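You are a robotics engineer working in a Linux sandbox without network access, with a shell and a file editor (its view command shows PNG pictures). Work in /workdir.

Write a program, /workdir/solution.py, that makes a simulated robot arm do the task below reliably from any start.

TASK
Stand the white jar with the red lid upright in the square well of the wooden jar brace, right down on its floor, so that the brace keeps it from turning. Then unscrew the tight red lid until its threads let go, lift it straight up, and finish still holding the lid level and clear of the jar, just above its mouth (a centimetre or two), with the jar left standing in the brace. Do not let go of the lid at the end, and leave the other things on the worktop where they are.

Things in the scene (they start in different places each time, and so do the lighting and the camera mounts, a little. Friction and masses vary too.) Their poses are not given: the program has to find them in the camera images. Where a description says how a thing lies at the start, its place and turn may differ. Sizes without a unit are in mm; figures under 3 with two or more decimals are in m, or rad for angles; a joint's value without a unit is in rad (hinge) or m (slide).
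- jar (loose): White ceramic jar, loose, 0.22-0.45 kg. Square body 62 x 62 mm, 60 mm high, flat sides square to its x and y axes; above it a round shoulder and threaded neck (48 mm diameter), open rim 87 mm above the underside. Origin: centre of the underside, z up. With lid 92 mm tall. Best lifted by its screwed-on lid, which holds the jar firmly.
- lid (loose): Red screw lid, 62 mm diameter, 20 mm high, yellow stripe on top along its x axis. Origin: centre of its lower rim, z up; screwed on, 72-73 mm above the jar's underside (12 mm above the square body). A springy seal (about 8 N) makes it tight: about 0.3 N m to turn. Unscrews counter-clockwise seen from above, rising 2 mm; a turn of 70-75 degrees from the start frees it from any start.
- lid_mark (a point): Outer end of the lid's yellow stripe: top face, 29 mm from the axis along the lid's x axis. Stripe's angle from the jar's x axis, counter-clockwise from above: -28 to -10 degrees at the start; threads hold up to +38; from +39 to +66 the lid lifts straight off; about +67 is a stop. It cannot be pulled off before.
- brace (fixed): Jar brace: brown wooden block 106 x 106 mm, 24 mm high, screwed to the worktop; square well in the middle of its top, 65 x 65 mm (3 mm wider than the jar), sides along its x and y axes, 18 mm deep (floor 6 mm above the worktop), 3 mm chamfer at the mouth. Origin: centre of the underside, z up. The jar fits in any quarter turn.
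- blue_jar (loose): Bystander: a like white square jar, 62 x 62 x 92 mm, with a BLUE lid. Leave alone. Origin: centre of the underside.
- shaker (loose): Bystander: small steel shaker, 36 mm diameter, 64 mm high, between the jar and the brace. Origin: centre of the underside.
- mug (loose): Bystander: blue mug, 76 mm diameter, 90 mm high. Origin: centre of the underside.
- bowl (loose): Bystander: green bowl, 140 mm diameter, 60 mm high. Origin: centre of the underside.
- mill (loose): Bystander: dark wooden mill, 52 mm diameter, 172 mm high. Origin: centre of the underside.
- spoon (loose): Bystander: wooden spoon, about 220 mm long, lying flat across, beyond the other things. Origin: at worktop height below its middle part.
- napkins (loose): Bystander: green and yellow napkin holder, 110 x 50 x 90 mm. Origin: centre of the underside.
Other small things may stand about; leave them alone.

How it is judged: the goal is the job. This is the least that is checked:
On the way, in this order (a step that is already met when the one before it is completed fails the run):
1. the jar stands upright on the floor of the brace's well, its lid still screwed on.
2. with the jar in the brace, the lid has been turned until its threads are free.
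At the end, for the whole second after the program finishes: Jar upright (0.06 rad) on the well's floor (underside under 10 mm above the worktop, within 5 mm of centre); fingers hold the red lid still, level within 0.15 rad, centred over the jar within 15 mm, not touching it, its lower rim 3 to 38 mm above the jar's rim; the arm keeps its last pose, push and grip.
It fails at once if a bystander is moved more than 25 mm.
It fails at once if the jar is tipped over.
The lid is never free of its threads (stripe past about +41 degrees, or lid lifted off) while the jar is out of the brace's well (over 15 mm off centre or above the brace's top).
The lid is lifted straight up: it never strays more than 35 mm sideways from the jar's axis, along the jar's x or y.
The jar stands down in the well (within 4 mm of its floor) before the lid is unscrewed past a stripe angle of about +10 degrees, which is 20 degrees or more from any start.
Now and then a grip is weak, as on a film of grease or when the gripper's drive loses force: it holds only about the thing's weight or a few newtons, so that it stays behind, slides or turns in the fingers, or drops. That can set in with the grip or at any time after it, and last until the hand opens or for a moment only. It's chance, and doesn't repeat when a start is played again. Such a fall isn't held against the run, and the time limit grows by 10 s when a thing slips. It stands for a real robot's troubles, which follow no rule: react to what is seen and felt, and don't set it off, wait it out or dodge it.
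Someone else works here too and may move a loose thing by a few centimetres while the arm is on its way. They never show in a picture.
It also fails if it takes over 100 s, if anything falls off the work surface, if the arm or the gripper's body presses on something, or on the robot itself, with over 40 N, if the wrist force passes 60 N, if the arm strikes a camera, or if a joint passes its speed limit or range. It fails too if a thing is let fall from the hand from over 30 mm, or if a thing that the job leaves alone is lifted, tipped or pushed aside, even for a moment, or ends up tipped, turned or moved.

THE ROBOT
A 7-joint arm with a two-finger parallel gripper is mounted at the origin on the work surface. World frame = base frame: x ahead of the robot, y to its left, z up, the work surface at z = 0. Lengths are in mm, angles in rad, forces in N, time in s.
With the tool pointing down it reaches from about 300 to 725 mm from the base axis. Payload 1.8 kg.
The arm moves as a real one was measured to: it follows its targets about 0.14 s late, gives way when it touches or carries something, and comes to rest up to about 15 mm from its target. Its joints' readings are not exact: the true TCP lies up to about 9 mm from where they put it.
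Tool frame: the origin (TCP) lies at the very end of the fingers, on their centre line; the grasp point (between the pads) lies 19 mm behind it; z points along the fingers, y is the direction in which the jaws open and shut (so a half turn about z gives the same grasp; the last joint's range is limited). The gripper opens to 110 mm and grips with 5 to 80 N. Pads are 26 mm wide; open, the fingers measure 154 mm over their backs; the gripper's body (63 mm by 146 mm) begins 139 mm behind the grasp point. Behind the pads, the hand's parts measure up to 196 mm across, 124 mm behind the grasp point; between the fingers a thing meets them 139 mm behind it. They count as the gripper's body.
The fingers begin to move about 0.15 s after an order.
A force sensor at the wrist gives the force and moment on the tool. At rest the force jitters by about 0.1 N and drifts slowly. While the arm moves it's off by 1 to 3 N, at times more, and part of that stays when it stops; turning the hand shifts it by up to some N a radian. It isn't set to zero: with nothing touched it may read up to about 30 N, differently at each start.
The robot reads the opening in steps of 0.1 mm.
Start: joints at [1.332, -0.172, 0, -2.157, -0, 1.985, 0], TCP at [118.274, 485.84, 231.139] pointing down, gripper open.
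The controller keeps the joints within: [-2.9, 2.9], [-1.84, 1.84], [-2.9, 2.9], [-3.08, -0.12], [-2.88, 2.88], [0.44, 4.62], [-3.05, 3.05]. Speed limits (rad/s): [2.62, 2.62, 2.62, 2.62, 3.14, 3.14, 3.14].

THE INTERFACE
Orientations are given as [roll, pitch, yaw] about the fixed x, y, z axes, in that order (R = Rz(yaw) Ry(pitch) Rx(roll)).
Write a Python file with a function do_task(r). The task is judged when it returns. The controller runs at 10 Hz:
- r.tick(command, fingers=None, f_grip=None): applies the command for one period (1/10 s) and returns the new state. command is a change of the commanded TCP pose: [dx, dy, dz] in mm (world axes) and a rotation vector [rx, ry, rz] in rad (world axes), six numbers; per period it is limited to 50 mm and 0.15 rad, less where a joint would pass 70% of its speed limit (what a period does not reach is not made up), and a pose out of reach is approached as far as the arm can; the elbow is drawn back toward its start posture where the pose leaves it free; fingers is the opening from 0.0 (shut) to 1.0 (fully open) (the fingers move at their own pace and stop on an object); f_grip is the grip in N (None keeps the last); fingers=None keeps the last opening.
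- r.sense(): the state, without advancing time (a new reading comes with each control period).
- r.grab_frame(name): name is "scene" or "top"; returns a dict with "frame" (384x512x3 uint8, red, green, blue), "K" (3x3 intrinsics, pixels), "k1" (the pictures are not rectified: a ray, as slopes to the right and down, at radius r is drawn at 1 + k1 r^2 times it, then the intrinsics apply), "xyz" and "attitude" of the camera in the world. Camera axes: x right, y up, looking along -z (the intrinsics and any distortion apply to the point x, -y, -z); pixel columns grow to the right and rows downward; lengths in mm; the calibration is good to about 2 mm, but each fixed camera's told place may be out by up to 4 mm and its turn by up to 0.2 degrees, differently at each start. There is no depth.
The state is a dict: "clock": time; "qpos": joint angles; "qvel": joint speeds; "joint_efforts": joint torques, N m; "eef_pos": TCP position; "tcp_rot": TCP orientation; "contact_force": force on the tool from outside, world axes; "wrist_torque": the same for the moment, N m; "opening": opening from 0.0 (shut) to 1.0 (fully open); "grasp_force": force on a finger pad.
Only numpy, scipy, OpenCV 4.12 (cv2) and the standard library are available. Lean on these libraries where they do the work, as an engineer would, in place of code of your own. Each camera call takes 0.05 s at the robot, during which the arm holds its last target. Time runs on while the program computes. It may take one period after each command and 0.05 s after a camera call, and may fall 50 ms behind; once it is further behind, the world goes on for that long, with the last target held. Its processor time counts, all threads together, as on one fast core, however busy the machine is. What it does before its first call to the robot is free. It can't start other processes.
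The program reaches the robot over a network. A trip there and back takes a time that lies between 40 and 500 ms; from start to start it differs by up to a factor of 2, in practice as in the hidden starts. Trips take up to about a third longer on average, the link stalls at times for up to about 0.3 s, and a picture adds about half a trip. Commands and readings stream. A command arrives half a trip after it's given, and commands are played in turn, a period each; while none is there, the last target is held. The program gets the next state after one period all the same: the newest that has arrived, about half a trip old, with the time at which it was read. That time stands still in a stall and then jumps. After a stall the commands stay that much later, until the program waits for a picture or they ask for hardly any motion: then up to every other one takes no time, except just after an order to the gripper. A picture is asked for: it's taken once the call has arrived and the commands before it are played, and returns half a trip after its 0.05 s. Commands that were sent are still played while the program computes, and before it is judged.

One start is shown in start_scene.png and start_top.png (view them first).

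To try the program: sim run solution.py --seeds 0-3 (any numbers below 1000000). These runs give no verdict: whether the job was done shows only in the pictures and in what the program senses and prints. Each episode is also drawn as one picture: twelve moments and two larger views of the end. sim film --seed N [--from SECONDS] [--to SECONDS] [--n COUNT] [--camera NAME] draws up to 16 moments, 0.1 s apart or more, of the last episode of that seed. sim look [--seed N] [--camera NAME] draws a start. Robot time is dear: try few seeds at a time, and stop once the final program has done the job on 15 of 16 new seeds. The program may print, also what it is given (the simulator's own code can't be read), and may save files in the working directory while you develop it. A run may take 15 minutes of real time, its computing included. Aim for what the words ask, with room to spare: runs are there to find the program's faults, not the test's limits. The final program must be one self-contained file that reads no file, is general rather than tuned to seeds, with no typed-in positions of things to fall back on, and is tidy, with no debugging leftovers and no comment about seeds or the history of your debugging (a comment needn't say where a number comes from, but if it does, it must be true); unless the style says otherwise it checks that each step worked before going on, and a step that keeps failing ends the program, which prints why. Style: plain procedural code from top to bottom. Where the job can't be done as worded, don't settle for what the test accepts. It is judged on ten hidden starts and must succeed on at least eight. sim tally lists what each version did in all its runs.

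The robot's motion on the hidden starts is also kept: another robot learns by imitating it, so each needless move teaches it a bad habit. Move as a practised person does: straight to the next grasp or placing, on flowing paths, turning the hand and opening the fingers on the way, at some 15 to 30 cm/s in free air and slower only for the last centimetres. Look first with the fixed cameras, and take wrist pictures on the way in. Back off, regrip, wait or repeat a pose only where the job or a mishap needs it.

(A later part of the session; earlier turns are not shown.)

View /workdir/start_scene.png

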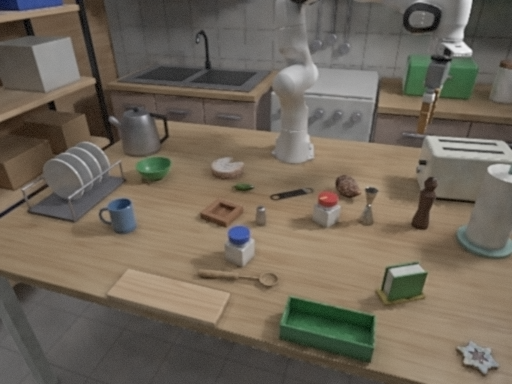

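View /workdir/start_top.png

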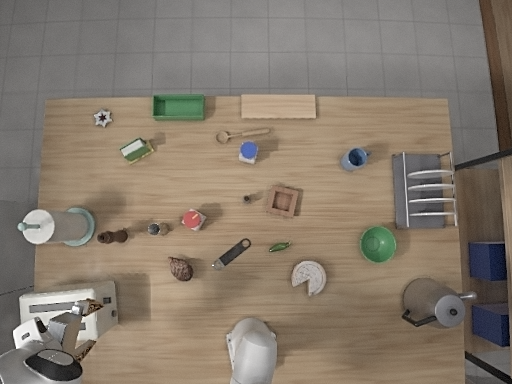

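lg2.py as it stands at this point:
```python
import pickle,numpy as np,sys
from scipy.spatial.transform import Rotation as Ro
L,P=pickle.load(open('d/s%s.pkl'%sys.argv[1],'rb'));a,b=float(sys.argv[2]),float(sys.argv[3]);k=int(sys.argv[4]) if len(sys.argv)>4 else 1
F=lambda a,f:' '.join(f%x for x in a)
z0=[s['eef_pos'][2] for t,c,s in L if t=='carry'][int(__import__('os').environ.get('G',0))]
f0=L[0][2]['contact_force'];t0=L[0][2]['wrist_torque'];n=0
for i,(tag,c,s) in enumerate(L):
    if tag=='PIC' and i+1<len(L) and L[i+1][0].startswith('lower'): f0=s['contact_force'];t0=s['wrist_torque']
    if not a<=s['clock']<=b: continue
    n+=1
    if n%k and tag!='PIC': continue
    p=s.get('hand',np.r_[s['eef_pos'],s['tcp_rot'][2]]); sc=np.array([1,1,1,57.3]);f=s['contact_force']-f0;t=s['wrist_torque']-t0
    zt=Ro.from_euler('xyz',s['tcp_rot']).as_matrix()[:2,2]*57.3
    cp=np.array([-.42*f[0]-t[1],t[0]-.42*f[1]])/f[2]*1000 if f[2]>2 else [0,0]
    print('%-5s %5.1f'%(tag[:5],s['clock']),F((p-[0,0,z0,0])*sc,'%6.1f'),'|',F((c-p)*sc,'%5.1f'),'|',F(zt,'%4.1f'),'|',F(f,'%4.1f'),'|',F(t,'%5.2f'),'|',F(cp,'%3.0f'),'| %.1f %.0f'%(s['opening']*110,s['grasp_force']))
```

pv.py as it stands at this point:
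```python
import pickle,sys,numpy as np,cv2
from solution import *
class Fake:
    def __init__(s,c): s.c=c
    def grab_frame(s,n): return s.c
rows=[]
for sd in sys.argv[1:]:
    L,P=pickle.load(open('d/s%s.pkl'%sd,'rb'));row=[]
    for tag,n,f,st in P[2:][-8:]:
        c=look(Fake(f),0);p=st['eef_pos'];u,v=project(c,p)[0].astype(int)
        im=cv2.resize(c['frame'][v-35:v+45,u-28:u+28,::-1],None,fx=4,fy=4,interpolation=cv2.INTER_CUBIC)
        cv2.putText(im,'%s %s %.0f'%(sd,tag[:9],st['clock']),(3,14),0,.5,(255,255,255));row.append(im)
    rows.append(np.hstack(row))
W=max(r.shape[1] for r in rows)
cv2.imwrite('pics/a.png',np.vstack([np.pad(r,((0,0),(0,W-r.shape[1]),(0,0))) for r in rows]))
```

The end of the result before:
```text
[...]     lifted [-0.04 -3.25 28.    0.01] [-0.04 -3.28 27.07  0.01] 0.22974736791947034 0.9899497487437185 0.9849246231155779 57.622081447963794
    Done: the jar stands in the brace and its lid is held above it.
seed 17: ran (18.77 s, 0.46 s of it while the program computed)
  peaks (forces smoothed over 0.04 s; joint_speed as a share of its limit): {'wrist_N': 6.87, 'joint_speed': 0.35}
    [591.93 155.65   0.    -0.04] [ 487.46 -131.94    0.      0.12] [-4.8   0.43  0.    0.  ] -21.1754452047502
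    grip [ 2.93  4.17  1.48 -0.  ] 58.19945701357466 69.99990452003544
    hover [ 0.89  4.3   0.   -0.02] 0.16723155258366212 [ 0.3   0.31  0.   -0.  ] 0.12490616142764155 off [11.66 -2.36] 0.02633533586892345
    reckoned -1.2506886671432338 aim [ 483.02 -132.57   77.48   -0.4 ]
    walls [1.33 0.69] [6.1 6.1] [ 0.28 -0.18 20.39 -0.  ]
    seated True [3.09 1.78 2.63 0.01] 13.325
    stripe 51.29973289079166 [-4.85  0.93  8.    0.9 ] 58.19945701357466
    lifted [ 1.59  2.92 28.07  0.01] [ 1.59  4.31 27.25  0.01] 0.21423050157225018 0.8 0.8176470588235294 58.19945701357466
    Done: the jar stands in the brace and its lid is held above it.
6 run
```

```bash
cd /workdir && python3 lg2.py 4 6.5 27 2 | cut -c1-150 | awk 'NR<16 || NR>36'; python3 lg2.py 9 8 18 2 | cut -c1-150; python3 pv.py 4 9 5
```

View /workdir/pics/a.png

```text
close   6.6  509.8  131.9    0.1  -29.0 |  -0.9   2.6   0.0  -1.1 | -0.3 -0.9 |  0.3  0.8  0.2 |  0.10 -0.10  0.05 |   0   0 | 96.0 0
close   6.8  509.8  132.3   -0.1  -29.0 |  -0.9   2.2   0.2  -1.1 | -0.3 -0.8 |  0.6  0.8 -0.2 |  0.09 -0.13  0.05 |   0   0 | 96.0 0
close   7.0  509.6  132.8   -0.2  -29.0 |  -0.7   1.7   0.3  -1.1 | -0.3 -0.7 |  0.6  0.7  0.1 |  0.09 -0.14  0.05 |   0   0 | 87.0 0
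carry   7.2  510.9  134.4    0.0  -29.0 |  -1.9   0.1   1.7  -1.1 | -0.1 -0.5 |  1.1  0.8  0.9 |  0.04 -0.28  0.06 |   0   0 | 57.4 70
carry   7.4  510.9  134.5   -0.1  -29.0 |  -2.0   0.1  19.7  -1.1 | -0.1 -0.5 |  1.1  1.1  1.8 |  0.02 -0.20  0.06 |   0   0 | 57.4 70
carry   7.6  510.9  134.6   -0.1  -29.0 |  -2.0  -0.1  54.2  -1.1 | -0.1 -0.4 |  0.8  0.8  1.6 | -0.11 -0.19  0.07 |   0   0 | 57.4 70
carry   7.8  509.0  133.9    1.6  -29.1 |  -0.6  -2.4  86.4  -0.9 | -0.4 -0.4 |  1.0  0.3 -5.9 |  0.07 -0.18  0.05 |   0   0 | 57.4 70
carry   8.0  505.1  135.3   23.4  -29.2 |  -1.2 -30.1  81.3   0.3 | -1.2 -0.3 |  0.9  1.5 -4.7 |  0.10 -0.17  0.05 |   0   0 | 57.4 70
carry   8.2  506.9  137.1   59.9  -29.2 | -11.2 -79.4  46.1   2.5 | -1.0  0.1 |  0.8  1.1 -3.6 |  0.22 -0.23  0.05 |   0   0 | 57.4 70
carry   8.4  506.6  128.9   85.4  -29.6 | -19.3 -120.4  20.7   5.0 | -0.7  0.4 | -1.2  2.3 -3.7 |  0.29 -0.13  0.05 |   0   0 | 57.4 70
carry   8.6  504.7   82.3   95.7  -28.0 | -25.9 -123.1  10.3   5.4 | -0.7  0.2 |  0.2  0.8 -4.6 |  0.20 -0.27  0.04 |   0   0 | 57.4 70
carry   8.8  495.8   28.1   92.7  -26.3 | -25.5 -118.2  13.4   5.8 | -1.3  0.1 |  0.8  1.4 -4.7 | -0.06 -0.22  0.05 |   0   0 | 57.4 70
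carry   9.0  487.2  -10.9   92.1  -24.7 | -24.9 -125.9  12.7   6.2 | -1.6  0.3 |  2.3  2.0 -4.9 |  0.12 -0.17  0.04 |   0   0 | 54.5 71
carry   9.2  466.5  -75.4   93.2  -21.5 |  -8.3 -85.3  -0.7   4.1 | -3.6  2.0 |  1.5 -0.4 -4.8 | -0.11 -0.27  0.05 |   0   0 | 54.5 71
carry   9.4  454.6 -120.9   97.3  -19.5 |   3.3 -41.6 -24.4   2.1 | -4.7  4.6 |  0.6  1.5 -4.4 | -0.39 -0.35  0.07 |   0   0 | 54.5 71
lower  14.2  463.1 -167.9   15.7  -16.4 |  -5.2  -5.8  -0.9  -0.6 | -1.8  3.8 | -2.1  2.9 10.2 |  1.50  1.42 -0.01 | -52  30 | 54.5 71
lower  14.3  461.4 -167.2   14.1  -16.4 |  -5.9  -4.2  -0.2  -0.6 | -1.1  2.1 | -2.4  2.2  8.4 |  1.19  1.10 -0.03 | -12  29 | 54.5 71
lower  14.6  460.5 -166.8   13.4  -16.4 |  -7.0  -2.3  -1.3  -0.6 | -0.8  1.5 | -1.4  1.8  7.9 |  1.03  0.87 -0.04 | -35  36 | 54.5 71
lower  14.8  459.8 -166.4   12.9  -16.4 |  -8.1  -0.8  -2.9  -0.6 | -0.6  1.2 | -1.1  0.6  7.9 |  0.79  0.79 -0.05 | -43  69 | 54.5 71
take_  15.0  459.7 -167.9   12.3  -16.5 |  -8.8   1.4  -3.4  -0.6 | -0.4  1.0 | -1.3  0.3  8.4 |  0.56  0.77 -0.05 | -28  50 | 54.5 71
take_  15.2  458.9 -167.0   11.6  -16.5 |  -8.0   0.6  -2.8  -0.6 | -0.2  0.9 | -1.0 -0.1  8.6 |  0.42  0.75 -0.05 | -37  52 | 54.5 71
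open_  15.3  458.3 -166.2   11.1  -16.4 |   0.2  -0.3   0.2  -0.6 | -0.1  0.8 | -0.7 -0.3  9.2 |  0.33  0.72 -0.06 | -45  47 | 54.5 71
open_  15.6  458.2 -166.0   11.0  -16.4 |   0.3  -0.5   0.3  -0.7 | -0.1  0.7 | -1.1 -0.3  9.1 |  0.30  0.74 -0.06 | -32  45 | 54.5 71
open_  15.7  458.3 -165.8   11.0  -16.4 |   0.2  -0.7   0.3  -0.7 | -0.1  0.7 | -1.5 -1.0  7.6 |  0.02  0.85 -0.06 | -30  57 | 54.5 71
open_  15.9  459.0 -163.6   10.9  -16.3 |  -0.5  -2.9   0.4  -0.8 | -0.1  0.7 | -0.0  0.1  4.2 |  0.71  0.43 -0.03 | -102 159 | 92.7 0
close  16.1  459.4 -162.4   10.9  -16.2 |  -1.2  -5.8  -2.1  -1.0 | -0.1  0.7 | -0.3  0.2  4.0 |  0.68  0.44 -0.03 | -79 147 | 96.0 0
close  16.4  459.4 -162.4   10.9  -16.2 |  -1.7  -7.9  -4.6  -1.1 | -0.1  0.7 | -0.6  0.2  4.3 |  0.67  0.45 -0.03 | -49 139 | 96.0 0
close  16.6  459.3 -162.8   10.9  -16.3 |  -1.7  -7.9  -4.6  -1.1 | -0.1  0.7 | -0.2 -0.1  4.2 |  0.68  0.44 -0.03 | -80 172 | 96.0 0
close  16.7  458.6 -164.1   10.3  -16.4 |  -1.1  -7.8  -4.0  -0.9 | -0.1  0.7 | -0.1  0.2  4.0 |  0.67  0.45 -0.02 | -101 142 | 96.0 0
close  16.9  457.7 -165.8    8.6  -16.7 |   0.0  -6.3  -3.3  -0.6 | -0.2  0.7 | -0.3  0.4  4.5 |  0.66  0.45 -0.02 | -73 114 | 96.0 0
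close  17.2  457.5 -166.4    8.3  -16.7 |   0.2  -5.7  -2.9  -0.5 | -0.2  0.7 | -0.6  0.4  4.5 |  0.68  0.45 -0.03 | -46 112 | 96.0 0
close  17.4  457.4 -167.1    8.2  -16.8 |   0.3  -4.9  -2.9  -0.5 | -0.1  0.7 | -0.3  0.4  4.5 |  0.67  0.45 -0.02 | -72 111 | 96.0 0
close  17.5  457.6 -167.2    7.7  -16.8 |   0.2  -4.8  -2.4  -0.5 | -0.1  0.7 | -0.3  0.6  4.2 |  0.67  0.44 -0.03 | -74 104 | 87.0 0
turn_  17.8  457.9 -166.6    7.4  -16.7 |  -0.1  -4.0  -0.8   0.2 | -0.1  0.6 | -0.4  1.2  6.6 |  0.87  0.55 -0.03 | -59  57 | 54.9 70
turn_  17.9  457.9 -166.6    7.4  -16.7 |  -0.1  -2.3   1.0   5.4 | -0.1  0.6 | -0.5  0.9  6.4 |  0.76  0.58 -0.03 | -59  61 | 54.9 70
turn_  18.2  458.0 -166.4    7.4  -16.7 |  -0.1  -1.5   2.3  16.5 | -0.1  0.6 | -0.5 -0.1  5.5 |  0.36  0.67 -0.04 | -84  73 | 54.9 70
turn_  18.4  458.2 -166.1    7.4  -14.7 |  -0.3  -1.1   3.1  27.3 | -0.2  0.5 |  0.3 -1.2  3.4 |  0.26  0.26 -0.20 | -108 221 | 54.9 70
turn_  18.6  458.4 -166.2    7.4   -7.1 |  -0.3  -0.5   3.7  32.4 | -0.2  0.4 | -3.3 -0.6  7.0 |  0.10  1.06 -0.17 |  45  49 | 54.9 70
turn_  18.7  458.4 -166.2    7.4    1.7 |  -0.1  -0.3   4.2  36.3 | -0.2  0.4 | -1.6 -1.0  7.2 |  0.06  1.01 -0.14 | -48  69 | 54.9 70
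turn_  18.9  458.4 -165.7    7.3   16.4 |  -0.1  -0.6   4.8  32.7 | -0.2  0.4 |  0.2 -2.4  4.8 |  0.07  0.45 -0.14 | -114 222 | 58.7 13
open_  19.2  458.5 -166.2    7.4   30.0 |  -0.1   0.5  -0.1  19.1 | -0.1  0.4 |  0.9 -1.9  3.8 |  0.02  0.23 -0.13 | -154 212 | 59.5 12
open_  19.3  460.0 -166.7    7.8   40.8 |  -1.6   1.0  -0.5   8.3 |  0.1  0.3 |  1.0 -3.1  5.2 |  0.06  0.07 -0.07 | -98 267 | 59.4 12
open_  19.6  460.6 -166.1    7.8   47.3 |  -2.3   0.4  -0.5   1.8 |  0.2  0.3 | -0.4 -0.6  4.4 |  0.64  0.50 -0.06 | -74 198 | 78.8 0
close  19.7  461.0 -164.2    7.5   48.1 |  -2.7  -1.6  -0.3   0.1 |  0.1  0.3 | -0.8 -0.4  4.2 |  0.65  0.53 -0.07 | -42 193 | 95.6 0
close  20.0  461.1 -163.7    7.5   48.3 |  -3.5  -2.3  -0.2  -8.6 |  0.1  0.3 | -0.7 -0.3  4.4 |  0.65  0.53 -0.07 | -50 173 | 96.0 0
close  20.2  461.1 -163.7    7.5   48.3 |  -4.5  -2.6  -0.2 -21.2 |  0.1  0.3 | -0.5 -0.2  4.3 |  0.64  0.54 -0.07 | -74 170 | 96.0 0
close  20.4  461.0 -163.7    7.4   44.8 |  -5.0  -2.9  -1.0 -26.4 |  0.1  0.3 | -0.6 -0.7  5.2 |  0.65  0.53 -0.06 | -53 187 | 96.0 0
close  20.5  460.6 -163.5    7.1   35.9 |  -4.7  -3.1  -1.5 -18.3 |  0.1  0.3 | -0.6 -1.2  4.6 |  0.66  0.52 -0.06 | -58 254 | 96.0 0
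close  20.7  459.9 -163.3    6.6   25.3 |  -4.0  -3.3  -1.0  -7.7 |  0.0  0.4 | -0.8 -0.8  4.6 |  0.66  0.51 -0.06 | -35 212 | 96.0 0
close  21.0  458.6 -163.2    5.7   19.4 |  -2.7  -3.4  -0.1  -1.8 | -0.1  0.4 | -0.2 -0.1  4.3 |  0.67  0.50 -0.06 | -98 168 | 96.0 0
close  21.1  458.2 -163.6    5.5   18.7 |  -2.2  -3.0   0.1  -1.2 | -0.1  0.4 | -0.8 -0.1  4.8 |  0.67  0.50 -0.05 | -30 143 | 96.0 0
close  21.3  458.9 -164.7    5.7   18.6 |  -3.0  -1.9  -0.1  -1.0 |  0.0  0.3 | -0.0 -0.7  3.5 |  0.36  0.24 -0.08 | -64 189 | 55.3 71
turn_  21.6  458.8 -164.9    5.6   18.5 |  -1.6  -0.9   1.4   1.8 |  0.0  0.3 |  0.5 -0.1  3.5 |  0.67  0.19 -0.07 | -109 209 | 55.2 71
turn_  21.8  458.8 -164.9    5.7   18.5 |  -0.9  -0.5   2.4  10.3 |  0.0  0.3 |  0.2 -0.0  3.7 |  0.67  0.19 -0.07 | -76 187 | 55.2 71
turn_  21.9  459.0 -164.5    5.7   18.7 |  -0.8  -0.6   3.1  22.7 |  0.0  0.3 |  0.1 -1.4  4.4 |  0.22  0.15 -0.06 | -39 180 | 55.2 71
turn_  22.2  459.4 -164.4    5.8   23.4 |  -0.7  -0.4   3.6  28.8 |  0.1  0.3 |  0.4 -2.4  4.8 | -0.22  0.36 -0.25 | -109 165 | 55.2 71
turn_  22.4  459.5 -165.4    6.0   33.2 |  -0.5   0.7   3.6  23.6 |  0.1  0.3 |  0.4 -3.2  5.0 | -0.39  0.61 -0.22 | -155 189 | 55.2 72
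turn_  22.6  460.1 -166.2    6.6   45.3 |  -0.8   1.0   3.1  11.9 |  0.2  0.2 | -0.3 -3.4  5.8 | -0.45  0.62 -0.17 | -85 168 | 55.2 72
PIC    23.1  460.8 -166.5    7.1   56.0 |  -1.5   1.3   2.6   1.2 |  0.3  0.2 |  0.2 -3.2  5.0 | -0.28  0.26 -0.14 | -66 210 | 55.2 72
lift_  23.2  460.7 -166.5    7.1   56.0 |  -1.5   1.3   3.0   1.2 |  0.3  0.2 |  0.5 -2.9  5.0 | -0.29  0.26 -0.13 | -93 185 | 55.2 72
lift_  23.4  460.7 -166.5    7.1   56.1 |  -1.5   1.3   7.5   1.1 |  0.3  0.2 |  0.4 -3.2  4.9 | -0.28  0.26 -0.14 | -86 215 | 55.2 72
lift_  23.6  460.8 -166.5    7.1   56.1 |  -1.5   1.3  16.1   1.1 |  0.3  0.2 |  0.1 -2.9  4.7 | -0.23  0.31 -0.13 | -77 208 | 55.2 72
lift_  23.8  461.1 -166.5    7.3   56.1 |  -1.9   1.3  24.8   1.0 |  0.3  0.2 |  0.2 -2.0  3.4 |  0.12  0.32 -0.09 | -120 281 | 55.2 72
lift_  24.0  461.6 -165.6    9.5   56.3 |  -2.6   0.4  30.8   0.9 |  0.2  0.2 |  0.4 -1.1  2.6 |  0.25  0.38 -0.07 | -205 272 | 55.2 71
lift_  24.2  462.5 -165.5   17.4   56.3 |  -3.8  -0.1  26.5   0.9 |  0.1  0.3 |  0.1 -1.3  2.6 |  0.24  0.37 -0.07 | -156 295 | 55.2 71
lift_  24.4  461.8 -164.2   27.5   56.4 |  -3.5  -1.7  16.6   0.8 | -0.0  0.3 | -0.5 -0.1  3.4 |  0.64  0.52 -0.06 | -94 205 | 55.2 71
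PIC    25.0  460.9 -163.3   35.3   56.5 |  -2.7  -2.9   8.8   0.7 |  0.1  0.3 | -0.3 -0.3  3.8 |  0.63  0.53 -0.07 | -108 199 | 55.2 71
close   8.2  572.4 -202.8    1.6  -67.6 |  -6.3  -4.1   4.4  -0.5 | -0.4  0.6 | -0.9  0.0 -0.2 | -0.09 -0.06  0.05 |   0   0 | 96.0 0
close   8.4  571.6 -203.7    0.6  -67.5 |  -5.5  -3.2   5.4  -0.6 | -0.4  0.6 | -1.1 -0.0 -0.3 | -0.10 -0.07  0.04 |   0   0 | 96.0 0
close   8.6  571.1 -204.6    0.2  -67.4 |  -5.0  -2.4   5.8  -0.7 | -0.4  0.6 | -1.0 -0.5 -0.0 | -0.11 -0.07  0.04 |   0   0 | 96.0 0
close   8.7  571.0 -204.8    0.0  -67.4 |  -4.9  -2.1   6.0  -0.7 | -0.4  0.6 | -1.2  0.3 -0.2 | -0.10 -0.07  0.05 |   0   0 | 76.2 0
carry   8.9  572.1 -204.8    0.0  -67.4 |  -6.0  -2.1   7.5  -0.8 | -0.3  0.5 | -0.2  0.1  0.3 | -0.15 -0.15  0.04 |   0   0 | 58.1 70
carry   9.2  572.7 -204.4    0.0  -67.4 |  -6.6  -2.5  25.5  -0.7 | -0.2  0.6 |  0.5  0.5 -0.4 | -0.07 -0.45  0.02 |   0   0 | 60.2 6
carry   9.4  573.3 -204.3    0.3  -67.4 |  -7.2  -2.7  25.2  -0.7 | -0.1  0.6 | -0.7  0.3 -1.0 | -0.04 -0.11  0.03 |   0   0 | 60.6 4
carry   9.6  572.1 -204.7    5.0  -67.4 |  -6.0  -2.3  20.5  -0.7 | -0.2  0.5 | -1.0 -0.6 -4.6 | -0.11 -0.04  0.04 |   0   0 | 55.5 70
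carry   9.7  571.0 -204.2   10.3  -67.4 |  -4.9  -2.7  15.2  -0.8 | -0.2  0.6 | -0.7  0.1 -3.6 | -0.11 -0.07  0.04 |   0   0 | 55.5 70
carry  10.0  571.0 -204.1   11.1  -67.4 |  -4.9  -2.9  14.4  -0.8 | -0.2  0.6 | -0.9 -0.0 -4.4 | -0.12 -0.08  0.05 |   0   0 | 55.5 70
carry  10.1  571.0 -204.0   11.0  -67.4 |  -4.9  -3.0  11.9  -0.8 | -0.2  0.6 | -0.9 -0.1 -4.3 | -0.13 -0.08  0.04 |   0   0 | 55.5 70
carry  10.3  570.9 -203.9   11.0  -67.4 |  -4.8  -3.0   4.1  -0.8 | -0.2  0.6 | -0.9 -0.1 -4.3 | -0.13 -0.08  0.04 |   0   0 | 55.5 70
carry  10.6  570.7 -203.7   10.7  -67.4 |  -4.6  -3.2  -2.5  -0.8 | -0.2  0.6 | -0.7  0.2 -4.3 | -0.13 -0.12  0.05 |   0   0 | 55.5 70
carry  10.8  567.4 -202.4    8.1  -67.4 |  -1.3  -4.6  -2.0  -0.8 | -0.5  0.8 | -0.9 -0.1 -3.8 | -0.12 -0.09  0.04 |   0   0 | 55.5 70
carry  11.0  563.8 -201.0    2.9  -67.4 |   2.3  -6.0   3.1  -0.8 | -0.7  0.9 | -0.7  0.0 -3.8 | -0.13 -0.09  0.04 |   0   0 | 55.5 70
carry  11.2  563.3 -200.4    1.8  -67.4 |   2.8  -6.6   4.2  -0.8 | -0.7  0.9 | -2.6  0.5  0.9 |  0.08  0.39  0.04 |   0   0 | 55.5 70
carry  11.4  563.3 -200.3    1.7  -67.4 |   2.8  -6.6   4.3  -0.8 | -0.7  0.9 | -2.7  0.3  1.6 |  0.12  0.44  0.05 |   0   0 | 55.5 70
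open_  11.5  563.8 -200.8    1.7  -67.4 |   2.3  -6.1   4.3  -0.8 | -0.7  0.9 | -2.5  0.6  2.0 |  0.13  0.46  0.05 | 289 -60 | 55.5 70
open_  11.8  563.7 -200.8    1.7  -67.4 |   2.4  -6.1   4.3  -0.8 | -0.7  0.9 | -2.7  0.7  2.2 |  0.14  0.48  0.05 | 291 -73 | 55.5 70
open_  12.0  565.2 -201.4    2.0  -67.4 |   0.9  -5.5   4.0  -0.8 | -0.5  0.8 | -0.4 -0.2  0.1 | -0.12 -0.09  0.03 |   0   0 | 88.7 0
PIC    12.5  566.4 -202.1    2.3  -67.4 |  -0.3  -4.8   3.7  -0.8 | -0.3  0.7 | -1.1  0.1 -0.3 | -0.11 -0.06  0.05 |   0   0 | 96.0 0
close  12.8  566.4 -202.1    2.3  -67.4 |  -1.6  -4.7   3.7  -0.9 | -0.3  0.7 | -1.1 -0.2 -0.0 | -0.11 -0.07  0.04 |   0   0 | 96.0 0
close  13.0  566.4 -202.1    2.3  -67.4 |  -8.4  -4.0   4.4  -1.4 | -0.3  0.7 | -0.9 -0.4 -0.3 | -0.11 -0.07  0.04 |   0   0 | 96.0 0
close  13.2  566.3 -202.3    2.3  -67.5 |  -9.6  -3.7   4.8  -1.4 | -0.3  0.7 | -1.2 -0.6 -0.1 | -0.10 -0.07  0.04 |   0   0 | 96.0 0
close  13.4  564.8 -203.4    1.2  -67.9 | -10.3  -2.0   5.9  -1.0 | -0.4  0.8 | -1.1 -0.1 -0.2 | -0.12 -0.07  0.05 |   0   0 | 96.0 0
close  13.6  563.0 -203.8    0.0  -68.1 | -11.5  -0.3   7.1  -0.9 | -0.5  0.8 | -1.1  0.2 -0.5 | -0.12 -0.06  0.05 |   0   0 | 96.0 0
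close  13.8  561.4 -203.2    0.1  -68.2 | -10.3  -0.5   8.8  -0.8 | -0.4  0.8 | -0.8  0.1 -0.3 | -0.11 -0.08  0.04 |   0   0 | 96.0 0
close  14.0  559.2 -202.3    0.2  -68.2 |  -8.8  -1.1   9.4  -0.7 | -0.5  0.8 | -0.5  0.0 -0.1 | -0.11 -0.06  0.04 |   0   0 | 96.0 0
close  14.2  557.5 -201.2    1.7  -68.2 |  -7.4  -2.1   8.2  -0.7 | -0.4  0.8 | -1.1 -0.2 -0.2 | -0.11 -0.07  0.03 |   0   0 | 96.0 0
close  14.4  557.3 -201.0    2.9  -68.2 |  -7.3  -2.3   7.0  -0.7 | -0.3  0.8 | -0.6 -0.0 -0.5 | -0.11 -0.06  0.04 |   0   0 | 96.0 0
close  14.6  556.7 -200.8    3.4  -68.2 |  -6.6  -2.5   6.5  -0.7 | -0.3  0.8 | -0.8 -0.3 -0.2 | -0.12 -0.06  0.04 |   0   0 | 93.0 0
carry  14.8  558.1 -200.0    3.7  -68.1 |  -8.1  -3.3   7.6  -0.8 | -0.1  0.7 | -0.1 -0.4 -0.4 | -0.26 -0.34  0.04 |   0   0 | 55.4 70
carry  15.0  558.1 -200.1    3.7  -68.1 |  -8.1  -3.2  25.6  -0.8 | -0.1  0.7 | -0.0  0.1  0.1 | -0.11 -0.36  0.04 |   0   0 | 55.4 70
carry  15.2  558.2 -200.2    3.9  -68.1 |  -8.2  -3.1  59.9  -0.8 | -0.1  0.7 | -0.4 -0.1 -2.2 | -0.12 -0.22  0.05 |   0   0 | 55.4 70
carry  15.4  555.4 -199.9    7.5  -68.2 |  -5.3  -2.9  92.1  -0.7 | -0.3  0.8 | -0.9 -0.3 -6.3 | -0.15 -0.11  0.04 |   0   0 | 55.4 70
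carry  15.6  550.9 -198.1   31.3  -68.1 |   1.8   8.6  94.5  -0.1 | -0.7  1.0 | -1.5  0.2 -4.0 | -0.13 -0.06  0.04 |   0   0 | 55.4 70
carry  15.8  551.5 -197.0   76.5  -68.0 |   8.9  48.1  55.6   1.8 | -0.4  1.0 | -1.6 -1.3 -2.4 | -0.20 -0.09  0.04 |   0   0 | 55.4 70
carry  16.0  553.4 -189.5  108.3  -67.6 |  16.4  89.8  23.7   3.8 | -0.1  1.0 | -1.8 -1.2 -3.0 | -0.38 -0.00  0.04 |   0   0 | 55.4 70
carry  16.2  559.2 -162.8  119.7  -66.3 |  19.9 112.1  12.3   5.0 |  0.0  1.1 | -2.6 -1.9 -3.7 | -0.40  0.04  0.05 |   0   0 | 55.4 70
carry  16.4  570.6 -111.3  120.0  -63.9 |  17.9 109.8  12.0   5.0 | -0.2  1.2 | -0.5  2.3 -3.8 | -0.18 -0.12  0.05 |   0   0 | 55.4 70
carry  16.6  578.7  -55.2  120.2  -61.3 |  19.2 102.8  11.8   4.8 | -0.3  1.3 | -0.3  1.7 -4.6 | -0.09 -0.11  0.05 |   0   0 | 55.4 70
carry  16.8  581.4  -12.6  120.5  -59.1 |  25.9 109.2  11.5   5.1 | -0.3  1.2 | -1.7 -1.0 -3.2 | -0.12 -0.06  0.05 |   0   0 | 55.4 70
carry  17.0  586.7   38.2  122.1  -56.5 |  30.0 107.5   9.9   4.9 | -0.2  1.0 | -1.1 -1.5 -5.5 | -0.13 -0.04  0.05 |   0   0 | 55.4 70
carry  17.2  591.8   81.9  123.0  -54.2 |  33.0 106.6   5.9   4.7 | -0.7  1.2 | -2.0  1.0 -3.6 |  0.01 -0.04  0.05 |   0   0 | 55.4 70
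carry  17.4  600.8  126.3  124.0  -51.3 |  27.2  79.3 -10.7   2.7 | -3.0  2.0 | -0.4 -3.1 -3.9 | -0.22 -0.23  0.06 |   0   0 | 55.4 70
carry  17.6  610.0  159.8  122.4  -49.5 |  18.2  46.7 -32.3   0.9 | -5.0  2.7 | -0.4 -1.2 -3.3 | -0.16 -0.42  0.04 |   0   0 | 55.4 70
carry  17.8  617.7  193.4  111.4  -48.0 |  10.6  13.2 -39.3  -0.5 | -7.5  3.1 | -0.7  1.0 -3.5 |  0.02 -0.58  0.01 |   0   0 | 55.4 70
```

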